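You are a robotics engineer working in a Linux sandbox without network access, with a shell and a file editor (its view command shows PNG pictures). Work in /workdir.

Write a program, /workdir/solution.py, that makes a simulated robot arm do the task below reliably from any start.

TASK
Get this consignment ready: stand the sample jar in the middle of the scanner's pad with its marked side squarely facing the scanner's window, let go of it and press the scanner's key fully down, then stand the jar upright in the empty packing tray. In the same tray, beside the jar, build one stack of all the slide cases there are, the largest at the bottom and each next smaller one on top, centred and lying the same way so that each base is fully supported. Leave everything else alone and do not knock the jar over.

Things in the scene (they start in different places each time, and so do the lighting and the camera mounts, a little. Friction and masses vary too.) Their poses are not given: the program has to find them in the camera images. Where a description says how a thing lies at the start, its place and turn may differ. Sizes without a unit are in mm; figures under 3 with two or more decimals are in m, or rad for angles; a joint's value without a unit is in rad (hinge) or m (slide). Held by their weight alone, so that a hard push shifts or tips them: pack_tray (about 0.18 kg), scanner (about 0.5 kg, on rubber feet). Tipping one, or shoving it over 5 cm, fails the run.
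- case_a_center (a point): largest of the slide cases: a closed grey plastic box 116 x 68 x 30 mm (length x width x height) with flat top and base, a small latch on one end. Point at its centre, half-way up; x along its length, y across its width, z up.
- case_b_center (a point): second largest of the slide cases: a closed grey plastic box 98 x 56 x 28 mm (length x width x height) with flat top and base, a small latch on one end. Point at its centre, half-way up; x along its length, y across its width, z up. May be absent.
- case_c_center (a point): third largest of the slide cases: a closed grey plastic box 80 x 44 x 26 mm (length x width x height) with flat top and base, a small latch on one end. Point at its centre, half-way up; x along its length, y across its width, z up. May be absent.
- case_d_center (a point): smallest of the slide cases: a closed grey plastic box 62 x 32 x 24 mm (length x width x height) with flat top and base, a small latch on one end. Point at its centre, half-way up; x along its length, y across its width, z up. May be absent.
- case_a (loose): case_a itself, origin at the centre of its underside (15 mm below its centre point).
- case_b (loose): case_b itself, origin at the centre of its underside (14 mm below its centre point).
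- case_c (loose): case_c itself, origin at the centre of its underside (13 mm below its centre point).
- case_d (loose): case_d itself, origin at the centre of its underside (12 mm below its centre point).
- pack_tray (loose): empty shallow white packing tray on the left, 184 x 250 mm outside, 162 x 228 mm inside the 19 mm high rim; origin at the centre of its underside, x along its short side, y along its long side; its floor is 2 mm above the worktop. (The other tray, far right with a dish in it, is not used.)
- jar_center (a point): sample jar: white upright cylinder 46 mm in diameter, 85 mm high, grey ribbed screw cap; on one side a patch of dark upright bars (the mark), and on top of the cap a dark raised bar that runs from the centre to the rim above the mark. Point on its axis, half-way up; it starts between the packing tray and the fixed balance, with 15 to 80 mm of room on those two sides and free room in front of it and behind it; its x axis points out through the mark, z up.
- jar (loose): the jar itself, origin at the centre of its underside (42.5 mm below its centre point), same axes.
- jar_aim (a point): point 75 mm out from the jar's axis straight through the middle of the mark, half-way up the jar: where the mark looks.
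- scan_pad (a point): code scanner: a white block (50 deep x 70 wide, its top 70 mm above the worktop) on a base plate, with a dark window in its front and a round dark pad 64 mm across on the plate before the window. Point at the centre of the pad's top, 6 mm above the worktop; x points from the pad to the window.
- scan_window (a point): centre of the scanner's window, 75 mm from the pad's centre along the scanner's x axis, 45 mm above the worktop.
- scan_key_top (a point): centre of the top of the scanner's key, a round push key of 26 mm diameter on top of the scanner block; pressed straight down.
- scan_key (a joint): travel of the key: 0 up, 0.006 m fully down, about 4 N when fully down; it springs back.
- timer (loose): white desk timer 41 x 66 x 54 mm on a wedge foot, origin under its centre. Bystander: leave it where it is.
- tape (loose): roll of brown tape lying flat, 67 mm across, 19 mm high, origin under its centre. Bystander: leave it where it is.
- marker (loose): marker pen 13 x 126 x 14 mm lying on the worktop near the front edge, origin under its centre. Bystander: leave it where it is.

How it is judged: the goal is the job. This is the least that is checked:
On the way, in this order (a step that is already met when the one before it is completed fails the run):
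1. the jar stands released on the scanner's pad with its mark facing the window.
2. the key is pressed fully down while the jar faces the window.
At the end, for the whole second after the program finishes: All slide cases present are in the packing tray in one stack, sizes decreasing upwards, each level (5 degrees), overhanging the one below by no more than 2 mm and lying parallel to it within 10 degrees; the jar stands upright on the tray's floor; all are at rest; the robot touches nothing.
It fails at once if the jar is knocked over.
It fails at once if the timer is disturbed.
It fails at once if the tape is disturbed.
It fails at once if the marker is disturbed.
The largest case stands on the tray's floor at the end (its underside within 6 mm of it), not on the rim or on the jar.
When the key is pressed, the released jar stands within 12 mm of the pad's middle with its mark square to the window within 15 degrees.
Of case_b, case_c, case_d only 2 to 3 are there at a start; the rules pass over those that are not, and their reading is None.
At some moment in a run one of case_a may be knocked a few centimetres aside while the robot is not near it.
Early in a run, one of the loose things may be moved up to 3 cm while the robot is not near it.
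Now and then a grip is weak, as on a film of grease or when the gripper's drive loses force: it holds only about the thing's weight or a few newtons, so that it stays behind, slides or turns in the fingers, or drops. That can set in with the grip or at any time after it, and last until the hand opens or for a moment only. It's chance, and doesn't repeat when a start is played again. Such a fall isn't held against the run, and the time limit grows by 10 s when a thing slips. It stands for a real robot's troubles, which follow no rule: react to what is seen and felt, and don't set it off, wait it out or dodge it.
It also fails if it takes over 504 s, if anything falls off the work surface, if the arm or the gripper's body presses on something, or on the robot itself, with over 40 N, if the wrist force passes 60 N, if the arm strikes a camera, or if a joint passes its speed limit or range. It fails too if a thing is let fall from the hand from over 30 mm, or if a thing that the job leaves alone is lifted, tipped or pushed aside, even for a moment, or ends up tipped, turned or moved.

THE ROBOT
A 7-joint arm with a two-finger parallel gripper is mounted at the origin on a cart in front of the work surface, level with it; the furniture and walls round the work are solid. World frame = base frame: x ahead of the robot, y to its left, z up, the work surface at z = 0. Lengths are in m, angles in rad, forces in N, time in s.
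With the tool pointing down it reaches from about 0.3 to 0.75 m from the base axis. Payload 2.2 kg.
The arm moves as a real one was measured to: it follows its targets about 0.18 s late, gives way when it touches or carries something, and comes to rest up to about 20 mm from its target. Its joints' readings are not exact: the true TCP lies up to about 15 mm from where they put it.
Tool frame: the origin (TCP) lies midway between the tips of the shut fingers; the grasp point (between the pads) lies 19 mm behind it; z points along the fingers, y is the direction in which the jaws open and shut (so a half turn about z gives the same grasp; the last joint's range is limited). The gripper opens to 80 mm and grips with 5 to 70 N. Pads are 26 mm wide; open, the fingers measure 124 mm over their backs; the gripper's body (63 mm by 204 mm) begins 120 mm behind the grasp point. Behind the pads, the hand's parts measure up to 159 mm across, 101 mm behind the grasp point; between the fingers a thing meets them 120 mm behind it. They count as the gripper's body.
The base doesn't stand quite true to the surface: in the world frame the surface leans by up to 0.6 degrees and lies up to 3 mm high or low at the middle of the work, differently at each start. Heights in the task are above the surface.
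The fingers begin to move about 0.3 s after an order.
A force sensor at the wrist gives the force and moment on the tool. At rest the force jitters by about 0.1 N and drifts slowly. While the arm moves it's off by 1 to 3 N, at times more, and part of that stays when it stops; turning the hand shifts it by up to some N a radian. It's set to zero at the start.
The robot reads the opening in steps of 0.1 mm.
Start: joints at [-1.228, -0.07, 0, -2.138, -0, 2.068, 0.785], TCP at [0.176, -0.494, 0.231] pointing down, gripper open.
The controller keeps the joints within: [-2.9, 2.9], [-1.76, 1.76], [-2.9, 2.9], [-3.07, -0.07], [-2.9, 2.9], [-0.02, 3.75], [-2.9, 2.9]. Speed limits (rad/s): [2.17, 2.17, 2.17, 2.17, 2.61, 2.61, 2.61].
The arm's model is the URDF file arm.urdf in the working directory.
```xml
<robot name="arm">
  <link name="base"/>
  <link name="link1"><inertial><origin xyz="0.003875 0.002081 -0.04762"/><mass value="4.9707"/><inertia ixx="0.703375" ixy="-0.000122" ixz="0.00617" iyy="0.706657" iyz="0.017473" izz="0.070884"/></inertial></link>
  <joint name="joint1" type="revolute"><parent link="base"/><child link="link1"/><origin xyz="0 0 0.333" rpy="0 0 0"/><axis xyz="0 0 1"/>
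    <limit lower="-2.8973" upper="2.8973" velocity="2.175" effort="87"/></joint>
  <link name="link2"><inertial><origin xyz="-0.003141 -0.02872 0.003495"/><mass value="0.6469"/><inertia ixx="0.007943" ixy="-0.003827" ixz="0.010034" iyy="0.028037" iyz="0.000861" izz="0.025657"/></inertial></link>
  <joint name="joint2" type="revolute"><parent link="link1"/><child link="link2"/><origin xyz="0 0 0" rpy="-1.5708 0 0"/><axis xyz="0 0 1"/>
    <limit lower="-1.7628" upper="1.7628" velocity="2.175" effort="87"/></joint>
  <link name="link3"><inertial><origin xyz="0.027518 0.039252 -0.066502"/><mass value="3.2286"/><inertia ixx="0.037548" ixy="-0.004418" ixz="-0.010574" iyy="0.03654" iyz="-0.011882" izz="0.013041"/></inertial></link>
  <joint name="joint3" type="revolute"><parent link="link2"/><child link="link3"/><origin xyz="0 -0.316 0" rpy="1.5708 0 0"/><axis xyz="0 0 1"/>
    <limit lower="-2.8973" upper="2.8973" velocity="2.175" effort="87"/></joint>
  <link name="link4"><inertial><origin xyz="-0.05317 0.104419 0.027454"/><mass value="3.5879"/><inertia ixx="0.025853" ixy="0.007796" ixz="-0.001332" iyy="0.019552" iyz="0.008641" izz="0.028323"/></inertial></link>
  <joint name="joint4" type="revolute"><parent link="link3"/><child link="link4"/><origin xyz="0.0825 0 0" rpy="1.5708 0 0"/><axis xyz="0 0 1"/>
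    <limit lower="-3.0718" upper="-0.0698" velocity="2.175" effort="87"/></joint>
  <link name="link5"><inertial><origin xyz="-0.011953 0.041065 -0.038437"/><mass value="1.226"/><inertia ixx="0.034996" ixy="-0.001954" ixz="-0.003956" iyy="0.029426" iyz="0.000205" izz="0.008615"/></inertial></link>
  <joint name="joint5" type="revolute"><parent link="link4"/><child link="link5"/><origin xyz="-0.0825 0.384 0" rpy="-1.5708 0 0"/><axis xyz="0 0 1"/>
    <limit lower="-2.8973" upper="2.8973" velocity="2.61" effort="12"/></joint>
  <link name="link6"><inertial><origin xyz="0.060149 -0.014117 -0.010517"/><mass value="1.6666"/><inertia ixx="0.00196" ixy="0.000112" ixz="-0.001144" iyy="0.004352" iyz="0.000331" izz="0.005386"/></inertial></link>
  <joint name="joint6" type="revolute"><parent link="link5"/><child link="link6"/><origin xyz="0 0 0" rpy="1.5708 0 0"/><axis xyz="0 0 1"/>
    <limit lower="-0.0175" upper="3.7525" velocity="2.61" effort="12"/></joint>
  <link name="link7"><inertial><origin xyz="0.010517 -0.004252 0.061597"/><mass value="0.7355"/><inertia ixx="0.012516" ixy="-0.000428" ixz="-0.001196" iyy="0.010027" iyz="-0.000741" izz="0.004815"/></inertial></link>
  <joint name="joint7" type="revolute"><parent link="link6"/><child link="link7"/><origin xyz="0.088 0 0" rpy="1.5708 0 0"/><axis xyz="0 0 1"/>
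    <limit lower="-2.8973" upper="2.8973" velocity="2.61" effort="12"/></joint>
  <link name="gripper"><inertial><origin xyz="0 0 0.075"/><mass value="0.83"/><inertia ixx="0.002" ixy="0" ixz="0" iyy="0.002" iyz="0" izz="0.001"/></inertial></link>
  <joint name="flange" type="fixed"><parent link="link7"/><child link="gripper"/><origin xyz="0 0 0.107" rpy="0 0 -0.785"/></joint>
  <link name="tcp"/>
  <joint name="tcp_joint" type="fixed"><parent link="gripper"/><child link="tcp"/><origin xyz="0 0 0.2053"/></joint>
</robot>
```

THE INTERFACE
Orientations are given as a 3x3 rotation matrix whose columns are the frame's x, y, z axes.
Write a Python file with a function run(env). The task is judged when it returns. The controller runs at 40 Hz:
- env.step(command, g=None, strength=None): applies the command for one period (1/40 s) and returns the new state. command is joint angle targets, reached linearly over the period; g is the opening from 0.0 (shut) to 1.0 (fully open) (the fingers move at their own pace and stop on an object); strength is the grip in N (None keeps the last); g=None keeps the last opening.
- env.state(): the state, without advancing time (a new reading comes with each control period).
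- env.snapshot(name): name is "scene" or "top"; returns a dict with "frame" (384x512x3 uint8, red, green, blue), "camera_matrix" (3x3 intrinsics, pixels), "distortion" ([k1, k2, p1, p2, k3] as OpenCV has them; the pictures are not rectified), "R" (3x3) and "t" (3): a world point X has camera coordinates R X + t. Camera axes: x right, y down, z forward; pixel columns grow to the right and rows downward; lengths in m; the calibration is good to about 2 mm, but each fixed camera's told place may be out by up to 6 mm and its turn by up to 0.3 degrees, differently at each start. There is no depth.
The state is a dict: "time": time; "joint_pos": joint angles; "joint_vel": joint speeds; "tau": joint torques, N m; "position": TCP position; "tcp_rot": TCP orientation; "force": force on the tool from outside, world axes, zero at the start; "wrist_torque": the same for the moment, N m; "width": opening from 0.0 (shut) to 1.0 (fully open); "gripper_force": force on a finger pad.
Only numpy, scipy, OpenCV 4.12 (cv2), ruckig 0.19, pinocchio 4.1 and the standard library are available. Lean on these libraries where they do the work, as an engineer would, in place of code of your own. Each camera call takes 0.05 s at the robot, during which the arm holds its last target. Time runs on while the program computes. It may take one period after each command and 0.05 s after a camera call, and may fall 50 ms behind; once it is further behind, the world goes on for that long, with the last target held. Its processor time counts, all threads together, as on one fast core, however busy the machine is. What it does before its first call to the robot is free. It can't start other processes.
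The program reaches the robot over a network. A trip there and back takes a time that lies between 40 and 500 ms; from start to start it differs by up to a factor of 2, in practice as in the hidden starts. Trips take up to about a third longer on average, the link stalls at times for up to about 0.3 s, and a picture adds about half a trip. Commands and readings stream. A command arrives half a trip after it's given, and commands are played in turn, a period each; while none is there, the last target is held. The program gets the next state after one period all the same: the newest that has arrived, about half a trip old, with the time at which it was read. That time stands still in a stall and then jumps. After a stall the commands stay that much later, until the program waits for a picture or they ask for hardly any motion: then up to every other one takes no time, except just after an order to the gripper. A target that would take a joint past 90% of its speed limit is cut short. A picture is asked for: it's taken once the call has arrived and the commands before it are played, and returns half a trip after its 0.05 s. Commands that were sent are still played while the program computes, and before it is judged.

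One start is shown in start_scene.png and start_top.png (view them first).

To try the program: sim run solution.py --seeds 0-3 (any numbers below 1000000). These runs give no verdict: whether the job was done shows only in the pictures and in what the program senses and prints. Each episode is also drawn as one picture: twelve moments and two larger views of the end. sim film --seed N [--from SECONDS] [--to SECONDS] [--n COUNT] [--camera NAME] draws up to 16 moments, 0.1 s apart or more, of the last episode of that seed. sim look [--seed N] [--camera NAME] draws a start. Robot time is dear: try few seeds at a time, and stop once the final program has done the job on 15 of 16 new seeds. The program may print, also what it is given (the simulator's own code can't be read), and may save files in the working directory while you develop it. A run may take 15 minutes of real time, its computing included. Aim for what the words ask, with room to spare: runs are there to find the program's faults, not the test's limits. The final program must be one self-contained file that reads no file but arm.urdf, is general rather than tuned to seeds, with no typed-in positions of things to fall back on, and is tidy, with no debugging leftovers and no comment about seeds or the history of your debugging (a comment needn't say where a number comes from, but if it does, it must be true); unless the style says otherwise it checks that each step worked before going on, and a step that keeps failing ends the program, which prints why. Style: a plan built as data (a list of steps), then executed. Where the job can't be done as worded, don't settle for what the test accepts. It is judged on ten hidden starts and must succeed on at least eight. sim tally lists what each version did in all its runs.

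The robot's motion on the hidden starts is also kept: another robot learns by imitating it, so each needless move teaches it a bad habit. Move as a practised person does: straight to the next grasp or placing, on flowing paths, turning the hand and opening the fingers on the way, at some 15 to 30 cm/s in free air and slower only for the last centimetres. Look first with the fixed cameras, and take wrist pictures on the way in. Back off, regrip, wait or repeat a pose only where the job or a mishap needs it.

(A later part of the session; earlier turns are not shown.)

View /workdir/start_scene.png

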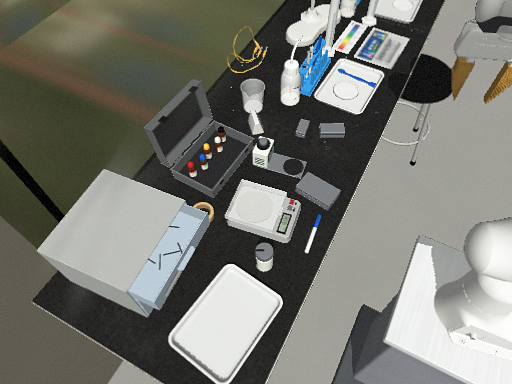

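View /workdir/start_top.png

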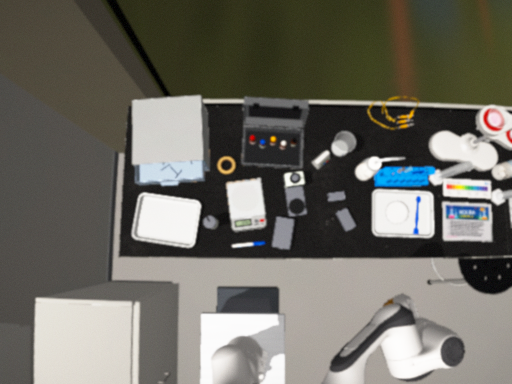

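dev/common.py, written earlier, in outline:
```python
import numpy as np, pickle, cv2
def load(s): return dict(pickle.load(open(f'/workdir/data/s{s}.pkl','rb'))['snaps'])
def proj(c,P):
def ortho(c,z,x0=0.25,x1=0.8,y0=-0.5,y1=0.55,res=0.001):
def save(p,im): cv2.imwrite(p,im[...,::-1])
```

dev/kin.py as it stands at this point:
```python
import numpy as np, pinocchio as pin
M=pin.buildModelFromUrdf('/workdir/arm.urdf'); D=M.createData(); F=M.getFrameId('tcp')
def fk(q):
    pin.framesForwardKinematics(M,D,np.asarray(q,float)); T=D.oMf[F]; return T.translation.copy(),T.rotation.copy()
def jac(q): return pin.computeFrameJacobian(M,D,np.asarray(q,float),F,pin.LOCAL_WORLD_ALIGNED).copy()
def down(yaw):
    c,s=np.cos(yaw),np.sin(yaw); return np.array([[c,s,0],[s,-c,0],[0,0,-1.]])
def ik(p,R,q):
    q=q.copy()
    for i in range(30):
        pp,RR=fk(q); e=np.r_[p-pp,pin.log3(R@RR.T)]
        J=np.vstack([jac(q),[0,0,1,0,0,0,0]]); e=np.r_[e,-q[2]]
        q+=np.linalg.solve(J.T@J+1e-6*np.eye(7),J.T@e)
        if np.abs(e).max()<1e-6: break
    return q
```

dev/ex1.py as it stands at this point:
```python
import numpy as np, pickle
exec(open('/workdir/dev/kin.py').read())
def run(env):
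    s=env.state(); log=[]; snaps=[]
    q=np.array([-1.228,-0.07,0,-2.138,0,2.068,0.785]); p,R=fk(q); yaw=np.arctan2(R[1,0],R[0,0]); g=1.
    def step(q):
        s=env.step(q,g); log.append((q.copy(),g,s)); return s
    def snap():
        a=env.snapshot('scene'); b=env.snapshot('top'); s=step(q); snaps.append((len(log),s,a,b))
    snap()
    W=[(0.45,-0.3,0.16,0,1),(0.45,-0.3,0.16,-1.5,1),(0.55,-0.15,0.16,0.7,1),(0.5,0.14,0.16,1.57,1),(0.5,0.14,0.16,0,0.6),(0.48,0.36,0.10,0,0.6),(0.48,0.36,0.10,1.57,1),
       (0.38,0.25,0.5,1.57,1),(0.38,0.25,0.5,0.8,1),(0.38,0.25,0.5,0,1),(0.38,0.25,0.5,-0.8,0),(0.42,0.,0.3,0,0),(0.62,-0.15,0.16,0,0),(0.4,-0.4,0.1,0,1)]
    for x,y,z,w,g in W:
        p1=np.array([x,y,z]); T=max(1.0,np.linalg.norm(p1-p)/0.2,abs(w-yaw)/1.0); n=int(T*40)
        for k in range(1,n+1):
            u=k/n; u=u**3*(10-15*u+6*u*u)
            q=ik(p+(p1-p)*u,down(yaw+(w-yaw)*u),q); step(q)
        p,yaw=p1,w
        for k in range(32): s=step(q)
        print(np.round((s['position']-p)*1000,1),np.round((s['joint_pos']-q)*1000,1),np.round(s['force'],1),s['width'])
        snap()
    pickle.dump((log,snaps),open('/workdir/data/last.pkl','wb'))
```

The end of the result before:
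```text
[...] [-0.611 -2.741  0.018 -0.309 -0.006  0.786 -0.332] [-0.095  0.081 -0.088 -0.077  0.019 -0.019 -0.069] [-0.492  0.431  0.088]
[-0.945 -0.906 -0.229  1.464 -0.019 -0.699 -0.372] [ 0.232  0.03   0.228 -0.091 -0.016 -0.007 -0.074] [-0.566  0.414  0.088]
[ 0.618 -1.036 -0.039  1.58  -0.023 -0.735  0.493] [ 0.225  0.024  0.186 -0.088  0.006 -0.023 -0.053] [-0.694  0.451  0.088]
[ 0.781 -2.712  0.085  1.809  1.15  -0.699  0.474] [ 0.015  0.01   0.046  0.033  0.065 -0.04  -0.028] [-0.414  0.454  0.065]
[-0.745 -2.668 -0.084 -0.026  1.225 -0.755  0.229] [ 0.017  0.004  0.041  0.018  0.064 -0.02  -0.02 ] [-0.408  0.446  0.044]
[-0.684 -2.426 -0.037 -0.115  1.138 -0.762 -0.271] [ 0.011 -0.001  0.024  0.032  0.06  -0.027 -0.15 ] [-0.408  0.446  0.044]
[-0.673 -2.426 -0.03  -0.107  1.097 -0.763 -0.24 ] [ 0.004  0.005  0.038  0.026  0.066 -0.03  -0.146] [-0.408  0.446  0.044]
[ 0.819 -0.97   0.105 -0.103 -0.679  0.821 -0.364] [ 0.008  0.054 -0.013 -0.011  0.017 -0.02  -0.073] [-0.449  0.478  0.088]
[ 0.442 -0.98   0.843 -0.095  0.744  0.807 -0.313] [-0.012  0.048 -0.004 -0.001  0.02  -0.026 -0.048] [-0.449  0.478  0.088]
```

```bash
cd /workdir; python3 - <<'E'
import sys; sys.path.insert(0,'dev')
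from common import *
log,snaps=pickle.load(open('data/ex2_1.pkl','rb'))
ims=[]
for i in (11,12,13,14,15,1):
    sn=snaps[i]; c=sn[2]; s=sn[1]; P=s['position']; uv=proj(c,P-0.075*s['tcp_rot'][:,2])[0]
    dist=(c['R']@P+c['t'])[2]; sc=5.5*dist
    A=np.array([[sc,0,300-sc*uv[0]],[0,sc,300-sc*uv[1]]])
    ims.append(cv2.warpAffine(c['frame'],A,(600,600),flags=cv2.INTER_CUBIC))
save('pics/a.png',np.vstack([np.hstack(ims[:3]),np.hstack(ims[3:])]))
ims=[np.hstack([snaps[i][2]['frame'][:,100:480],snaps[i][3]['frame'][:,60:420]]) for i in (1,3,4,5,6,7,8,9)]
save('pics/b.png',np.vstack([np.hstack(ims[2*i:2*i+2]) for i in range(4)]))
E
```

View /workdir/pics/a.png

View /workdir/pics/b.png

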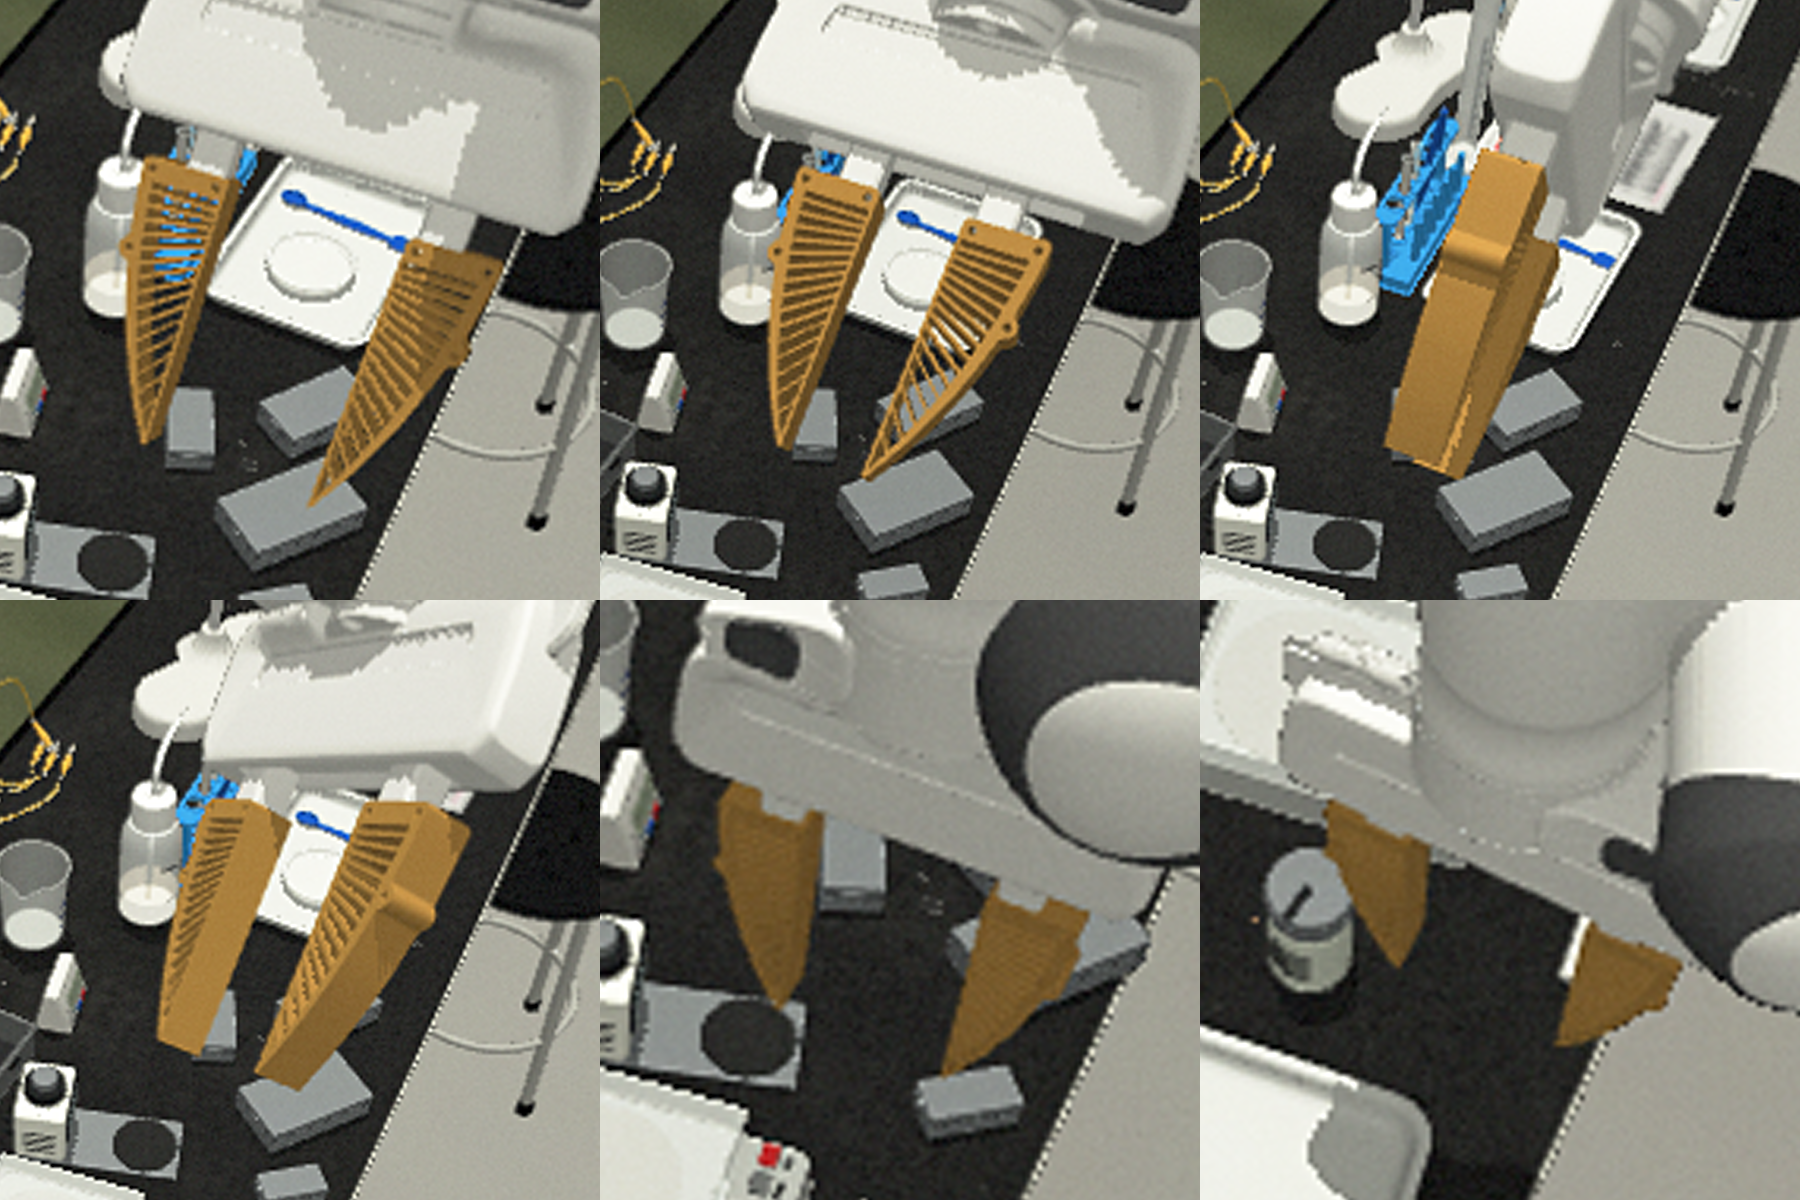

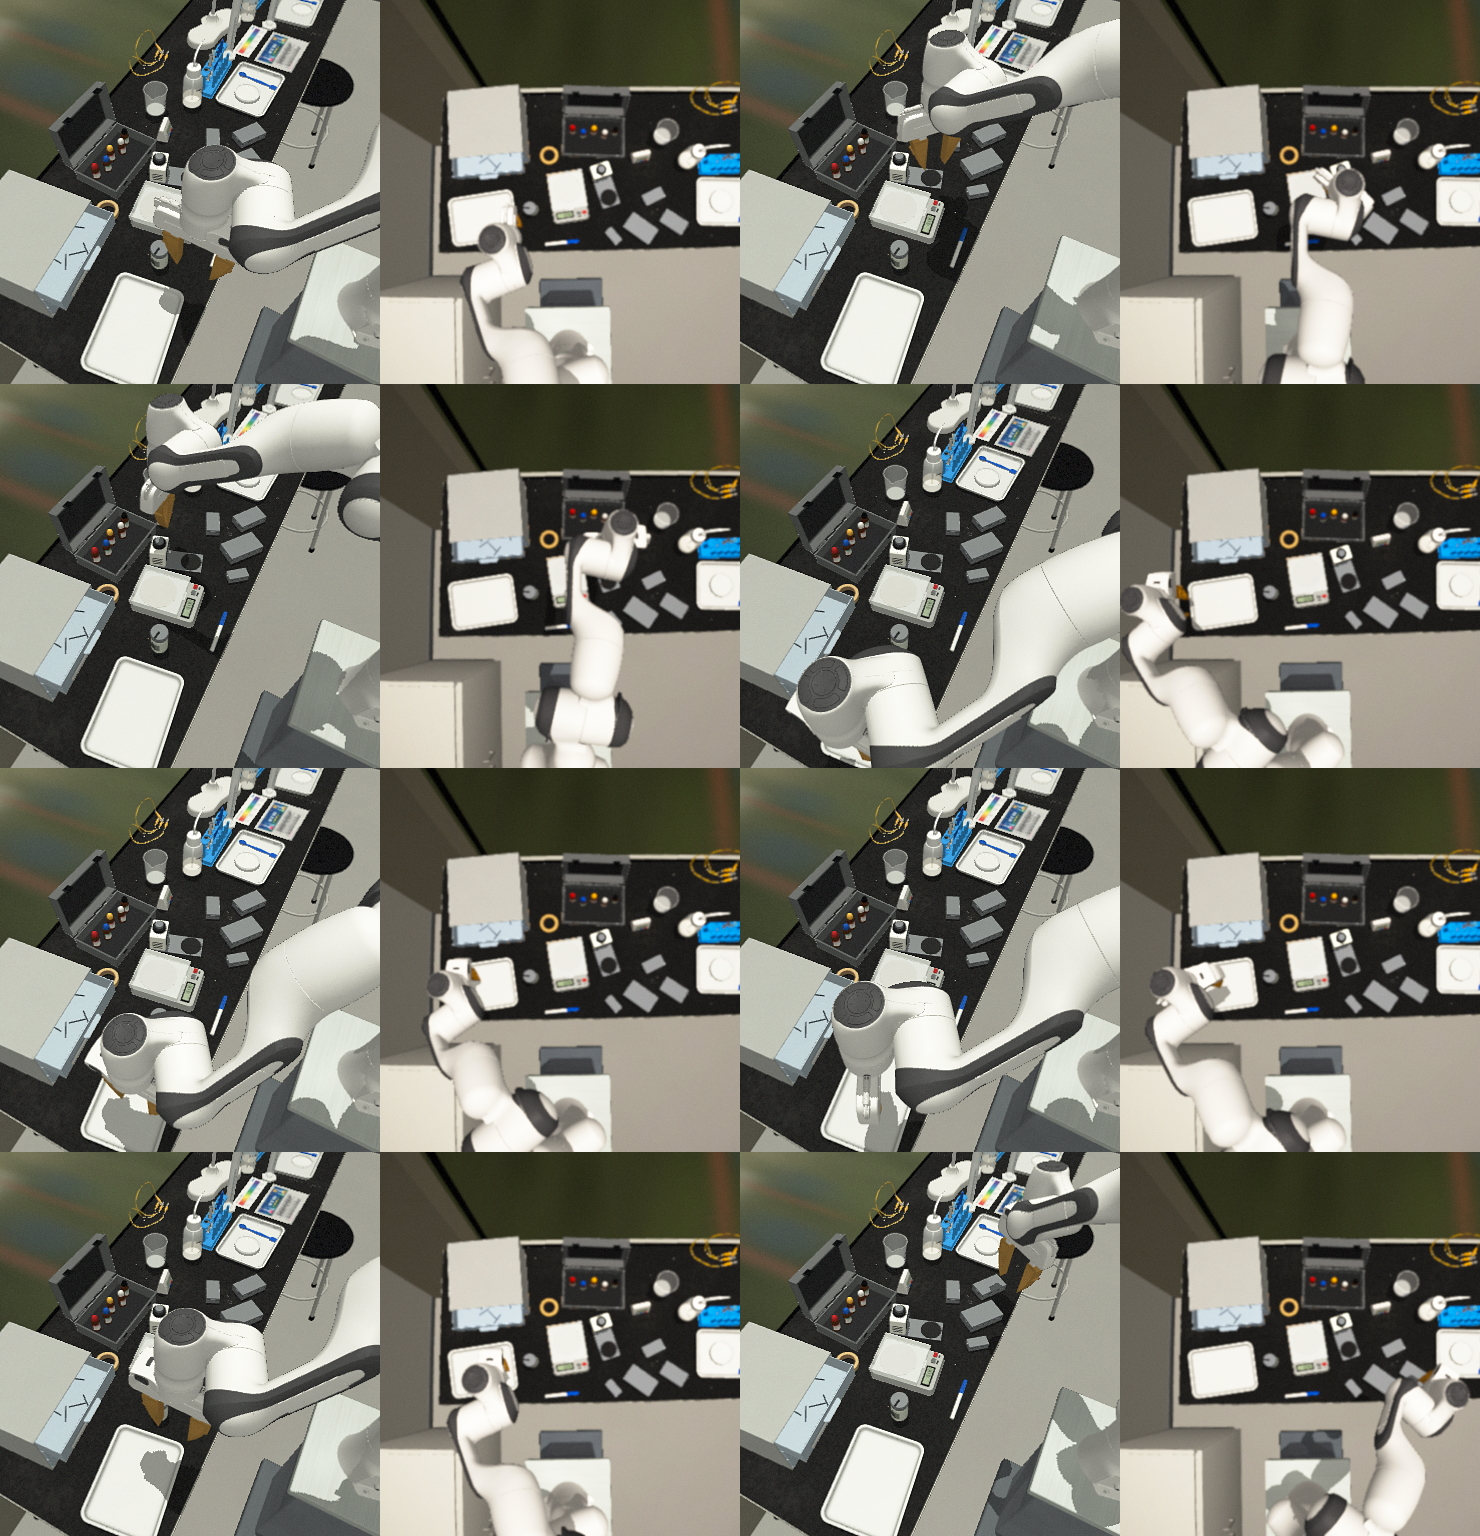

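```bash
cd /workdir; cat > dev/vis0.py <<'E'
import sys; sys.path.insert(0,'/workdir/dev')
from common import *; from kin import *
from scipy.optimize import least_squares
np.set_printoptions(precision=2,suppress=True,linewidth=170)
def tool(q):
    p,R=fk(q); T=np.eye(4);T[:3,:3]=R;T[:3,3]=p; return T
def ap(T,P): return P@T[:3,:3].T+T[:3,3]
def project(c,e,P):
    R=c['R']; C=-R.T@c['t']+e[:3]; X=(P-C)@(pin.exp3(e[3:6].copy())@R).T
    u=X[:,:2]/X[:,2:]; u=u*(1+c['distortion'][0]*(u*u).sum(1))[:,None]
    K=c['camera_matrix']; return u*K[0,0]*(1+(e[6] if len(e)>6 else 0))+K[:2,2]
def grads(c):
    if 'g' not in c:
        f=cv2.GaussianBlur(c['frame'].astype(np.float32),(0,0),0.6)
        c['g']={k:np.dstack([cv2.Scharr(v,-1,1,0),cv2.Scharr(v,-1,0,1)])/32 for k,v in (('grey',f.mean(2)),('warm',f[...,0]-f[...,2]))}
    return c['g']
def samp(G,uv): 
    uv=uv.astype(np.float32); return cv2.remap(G,uv,None,cv2.INTER_LINEAR)
def outline(uv,step=2.0):
    h=cv2.convexHull(uv.astype(np.float32),returnPoints=False)[:,0]
    W=[];N=[]
    for a,b in zip(h,np.roll(h,-1)):
        d=uv[b]-uv[a]; L=np.hypot(*d); n=max(1,int(round(L/step)))
        for u in (np.arange(n)+.5)/n:
            w=np.zeros(len(uv)); w[a]=1-u; w[b]=u; W.append(w); N.append([d[1]/L,-d[0]/L])
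    return np.array(W),np.array(N)
def shift(G,uv,N,pol,r):
    S=np.stack(np.meshgrid(np.arange(-r,r+1),np.arange(-r,r+1)),-1).reshape(-1,2)
    g=(samp(G,uv[None]+S[:,None])*N).sum(-1)*-pol
    return S[np.argmax(np.tanh(g/15).sum(1))]
def edges(G,uv,N,pol,r=2.0,thr=8):
    o=np.arange(-r,r+.01,.25); g=(samp(G,uv[:,None]+o[None,:,None]*N[:,None])*N[:,None]).sum(-1)*-pol
    k=g.argmax(1); pk=g.max(1); ok=(k>0)&(k<len(o)-1)&(pk>thr)
    w=np.maximum(g-0.6*pk[:,None],0)+1e-9
    return uv+((w*o).sum(1)/w.sum(1))[:,None]*N,ok
ZS=np.array([0,.01,.02,.04,.06,.075])
def finger(sh,side,w):
    y0,z0,hw=sh[0],sh[1],sh[2]; th=sh[3:9]
    pr=[(0,0),(0,-.075)]+[(t,-z) for t,z in zip(th,ZS)]
    return np.array([[x,side*(w*.04+y0+y),z+z0] for y,z in pr for x in (-hw,hw)])
A=np.linspace(0,2*np.pi,48,endpoint=False)
def cap(sh): return np.c_[sh[9]*np.cos(A),sh[9]*np.sin(A),np.full(48,-sh[10])]
SH0=np.array([0,0,.013,.002,.008,.013,.022,.028,.031,.039,.392])
E
cat > dev/bundle.py <<'E'
from vis0 import *
runs=[pickle.load(open(f'data/{n}.pkl','rb'))[1] for n in ('ex1_0','ex2_1')]
NP=19
x=np.r_[SH0,np.zeros(2),np.zeros(NP*len(runs))]
sig=np.r_[[.002,.003,.001]+[.005]*6+[.01,.03],[.005]*2,np.tile([.008]*7+([.003]*3+[.003]*3)*2,len(runs))]
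x0=x.copy()
def geo(x,r,i,ci,part):
    sh=x[:11]; y=x[13+NP*r:13+NP*(r+1)]; s=runs[r][i][1]; c=runs[r][i][2+ci]
    L=cap(sh) if part==0 else finger(sh,part,s['width'])
    e=np.r_[y[7+6*ci:13+6*ci],x[11+ci]]
    return L,lambda P:project(c,e,ap(tool(s['joint_pos']+y[:7]),P)),c
for it in range(5):
    obs=[]
    for r in range(len(runs)):
      for i in range(len(runs[r])):
        for ci in (0,1):
          for parts in ([0],[-1,1]):
            if ci==1 and parts!=[0]: continue
            tmp=[]
            for part in parts:
              L,f,c=geo(x,r,i,ci,part); uv=f(L)
              if uv.min()<0 or uv[:,0].max()>511 or uv[:,1].max()>383: continue
              W,N=outline(uv)
              if part: m=(W@L)[:,2]>-.07; W,N=W[m],N[m]
              tmp.append((part,W,N,W@uv))
            if not tmp: continue
            G=grads(c)['warm' if parts[0] else 'grey']; pol=1 if parts[0] else -1
            S=shift(G,np.vstack([t[3] for t in tmp]),np.vstack([t[2] for t in tmp]),pol,14 if it==0 else 6) if it<3 else 0
            for part,W,N,uv in tmp:
              E,ok=edges(G,uv+S,N,pol)
              if ok.sum()>(8 if part else 0.5*len(ok)): obs.append((r,i,ci,part,W[ok],N[ok],E[ok]))
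    def res(x,split=False):
        out=[]
        for r,i,ci,part,W,N,E in obs:
            L,f,c=geo(x,r,i,ci,part); out.append(((E-f(W@L))*N).sum(1))
        return out if split else np.r_[np.concatenate(out)/.5,(x-x0)/sig]
    x=least_squares(res,x,x_scale=sig,loss='cauchy',max_nfev=15).x
    print(it,len(obs),np.median(np.abs(res(x)))*.5,x[:13]*1000)
for r in range(len(runs)): print(x[13+NP*r:13+NP*(r+1)]*1000)
for o,e in zip(obs,res(x,True)):
    N=o[5]; m=np.abs(e)<1.5
    s=np.linalg.lstsq(np.c_[N,np.ones(len(N))][m],e[m],rcond=None)[0] if m.sum()>5 else 0
    if o[3]==0: print(o[:4],len(e),s,np.median(np.abs(e)).round(2))
for r in range(len(runs)):
  for i in range(len(runs[r])):
    z=[(o[5],e) for o,e in zip(obs,res(x,True)) if o[:2]==(r,i) and o[3]]
    if z:
        N=np.vstack([a for a,b in z]); e=np.concatenate([b for a,b in z]); m=np.abs(e)<1.2
        print('f',r,i,m.sum(),np.linalg.lstsq(np.c_[N,np.ones(len(N))][m],e[m],rcond=None)[0],np.median(np.abs(e)).round(2))
np.save('data/bundle.npy',x)
ims=[]
for r,i,ci,part in [(1,11,0,1),(1,12,0,1),(1,13,0,1),(1,14,0,1),(1,1,0,1),(1,3,0,1),(1,1,0,0),(1,1,1,0),(1,3,0,0),(1,3,1,0),(0,1,0,1),(0,2,0,1)]:
    L,f,c=geo(x,r,i,ci,part); ctr=f(np.array([[0,0,-.04 if part else -.39]]))[0]; sc=4.5
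    im=cv2.warpAffine(c['frame'],np.array([[sc,0,225-sc*ctr[0]],[0,sc,225-sc*ctr[1]]]),(450,450),flags=cv2.INTER_CUBIC)
    for p in ((-1,1) if part else (0,)):
        L,f,c=geo(x,r,i,ci,p); uv=f(L); W,N=outline(uv)
        for u in (W@uv-ctr)*sc+225: cv2.circle(im,(int(round(u[0])),int(round(u[1]))),1,(0,255,0),-1)
    ims.append(im)
save('pics/a.png',np.vstack([np.hstack(ims[4*i:4*i+4]) for i in range(3)]))
E
time python3 dev/bundle.py
```

View /workdir/pics/a.png

```text
0 72 0.17407798295600635 [ -0.04  -3.06  12.85   2.2    7.89  13.36  22.48  29.4   33.02  35.99 392.98  -2.71   1.83]
1 92 0.20503517238849417 [ -0.03  -0.55  12.83   2.07   8.06  13.39  22.66  29.44  33.26  34.67 386.94  -2.19  21.55]
2 98 0.2292599929497613 [ -0.17   0.37  12.79   2.17   7.96  13.38  22.56  29.38  33.13  33.05 385.38  -7.06  -4.71]
3 99 0.21270105712541257 [ -0.16  -0.78  12.79   2.15   8.02  13.38  22.53  29.37  33.17  32.61 387.24  -8.99  -4.74]
4 101 0.21238786593355719 [ -0.14  -1.53  12.8    2.16   8.02  13.38  22.52  29.37  33.17  32.54 388.75  -9.97  -6.08]
[  1.6    2.28  -2.07 -11.38   6.55   1.75   6.8    3.22  -3.68 -10.12  -6.08   3.13  -1.53  -7.17  -0.89  -5.39  -2.92   0.42   3.02]
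[ 0.23  9.41  1.39 -5.71  8.44  2.41  3.19 -1.2  -2.95 -0.25 -1.68 -0.13 -1.07  5.97 -1.17 -0.53  2.13 -4.29  1.82]
(0, 0, 1, 0) 45 [-0.13 -0.07 -0.39] 0.53
(0, 1, 1, 0) 45 [-0.07  0.08 -0.26] 0.32
(0, 2, 1, 0) 44 [-0.15  0.03 -0.31] 0.3
(0, 3, 0, 0) 32 [-0.09 -0.03  0.05] 0.82
(0, 3, 1, 0) 48 [ 0.04  0.21 -0.19] 0.13
(0, 4, 0, 0) 25 [ 0.12 -0.42  0.56] 0.74
(0, 4, 1, 0) 46 [ 0.1   0.26 -0.16] 0.22
(0, 5, 0, 0) 26 [ 0.09 -0.38  0.47] 0.76
(0, 5, 1, 0) 46 [ 0.07  0.44 -0.28] 0.28
(0, 6, 0, 0) 72 [ 0.27 -0.25  0.25] 0.38
(0, 6, 1, 0) 38 [ 0.36  0.08 -0.47] 0.32
(0, 7, 0, 0) 70 [ 0.21 -0.28  0.3 ] 0.38
(0, 7, 1, 0) 40 [ 0.38  0.08 -0.5 ] 0.35
(0, 8, 1, 0) 46 [ 0.34 -0.05  0.05] 0.65
(0, 9, 1, 0) 42 [ 0.12 -0.07  0.16] 0.55
(0, 10, 1, 0) 42 [ 0.12 -0.02  0.17] 0.56
(0, 11, 1, 0) 42 [ 0.08 -0.09  0.19] 0.55
(0, 12, 1, 0) 48 [-0.19 -0.02  0.26] 0.22
(0, 13, 1, 0) 40 [-0.07  0.59 -0.48] 0.26
(0, 14, 1, 0) 37 [ 0.39 -0.25 -0.03] 0.2
(1, 0, 1, 0) 48 [-0.09 -0.06 -0.32] 0.54
(1, 1, 0, 0) 31 [ 0.   -0.3   0.54] 0.78
(1, 1, 1, 0) 47 [ 0.13 -0.17  0.15] 0.27
(1, 2, 0, 0) 26 [0.06 0.05 0.2 ] 0.6
(1, 2, 1, 0) 48 [ 0.11 -0.16  0.09] 0.19
(1, 3, 0, 0) 38 [ 0.12 -0.33 -0.06] 1.04
(1, 3, 1, 0) 47 [-0.43  0.35 -0.27] 0.2
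(1, 4, 1, 0) 38 [-0.21  0.45 -0.42] 0.17
(1, 5, 0, 0) 74 [ 0.3  -0.42  0.26] 0.29
(1, 5, 1, 0) 38 [ 0.09 -0.06 -0.4 ] 0.36
(1, 6, 0, 0) 39 [0.14 0.08 0.18] 0.61
(1, 6, 1, 0) 39 [ 0.19  0.08 -0.42] 0.34
(1, 7, 0, 0) 67 [-0.07  0.13  0.25] 0.57
(1, 7, 1, 0) 42 [ 0.07  0.05 -0.3 ] 0.29
(1, 8, 0, 0) 35 [-0.01  0.18  0.19] 0.83
(1, 8, 1, 0) 48 [-0.02  0.07  0.07] 0.22
(1, 9, 0, 0) 25 [-0.35 -0.26 -0.23] 0.96
(1, 9, 1, 0) 37 [ 0.09  0.12 -0.07] 0.2
(1, 10, 1, 0) 46 [-0.42  0.22 -0.45] 0.3
(1, 11, 1, 0) 28 [-0.29 -0.02  0.12] 0.33
(1, 12, 1, 0) 25 [ 0.22 -0.57  0.37] 0.6
(1, 14, 1, 0) 28 [-0.07 -0.13 -0.02] 0.61
(1, 15, 1, 0) 48 [-0.   -0.21  0.28] 0.18
(1, 16, 1, 0) 48 [-0.04 -0.25  0.29] 0.15
f 0 0 55 [-0.16  0.21 -0.35] 0.33
f 0 1 40 [ 0.05  0.06 -0.02] 0.07
f 0 2 45 [-0.09  0.24 -0.04] 0.13
f 0 3 40 [-0.05  0.03 -0.01] 0.07
f 0 4 39 [-0.09  0.04 -0.1 ] 0.11
f 0 5 31 [ 0.14  0.27 -0.26] 0.23
f 0 6 12 [-0.11 -0.51  0.15] 0.32
f 0 8 74 [-0.14 -0.04 -0.14] 0.16
f 0 9 61 [-0.03  0.16 -0.11] 0.16
f 0 10 59 [-0.55 -0.68  0.73] 0.09
f 0 11 38 [ 0.01 -0.04  0.05] 0.1
f 0 12 41 [-0.12  0.13  0.13] 0.26
f 0 13 30 [ 0.15  0.54 -0.08] 0.13
f 0 14 34 [0.08 0.04 0.09] 0.14
f 1 0 26 [-0.05 -0.74 -0.09] 0.3
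f 1 1 38 [ 0.04 -0.05 -0.01] 0.07
f 1 2 37 [-0.04 -0.11  0.04] 0.07
f 1 3 43 [-0.11  0.23  0.04] 0.15
f 1 4 32 [ 0.08 -0.55  0.37] 0.26
f 1 5 9 [-0.36 -0.02 -0.43] 0.26
f 1 6 25 [-0.28  0.2  -0.22] 0.1
f 1 8 37 [-0.26  0.14 -0.01] 0.22
f 1 9 43 [ 0.   -0.24  0.02] 0.08
f 1 10 40 [-0.    0.13  0.02] 0.07
f 1 11 99 [ 0.11 -0.02  0.03] 0.11
f 1 12 106 [-0.1  -0.83  0.05] 0.31
f 1 13 65 [ 0.08 -0.01  0.04] 0.09
f 1 14 113 [ 0.09 -0.07  0.07] 0.08
f 1 15 54 [ 0.15 -0.    0.02] 0.17
f 1 16 54 [ 0.12 -0.03  0.03] 0.13

real	0m18.844s
user	0m38.657s
sys	0m0.353s
```

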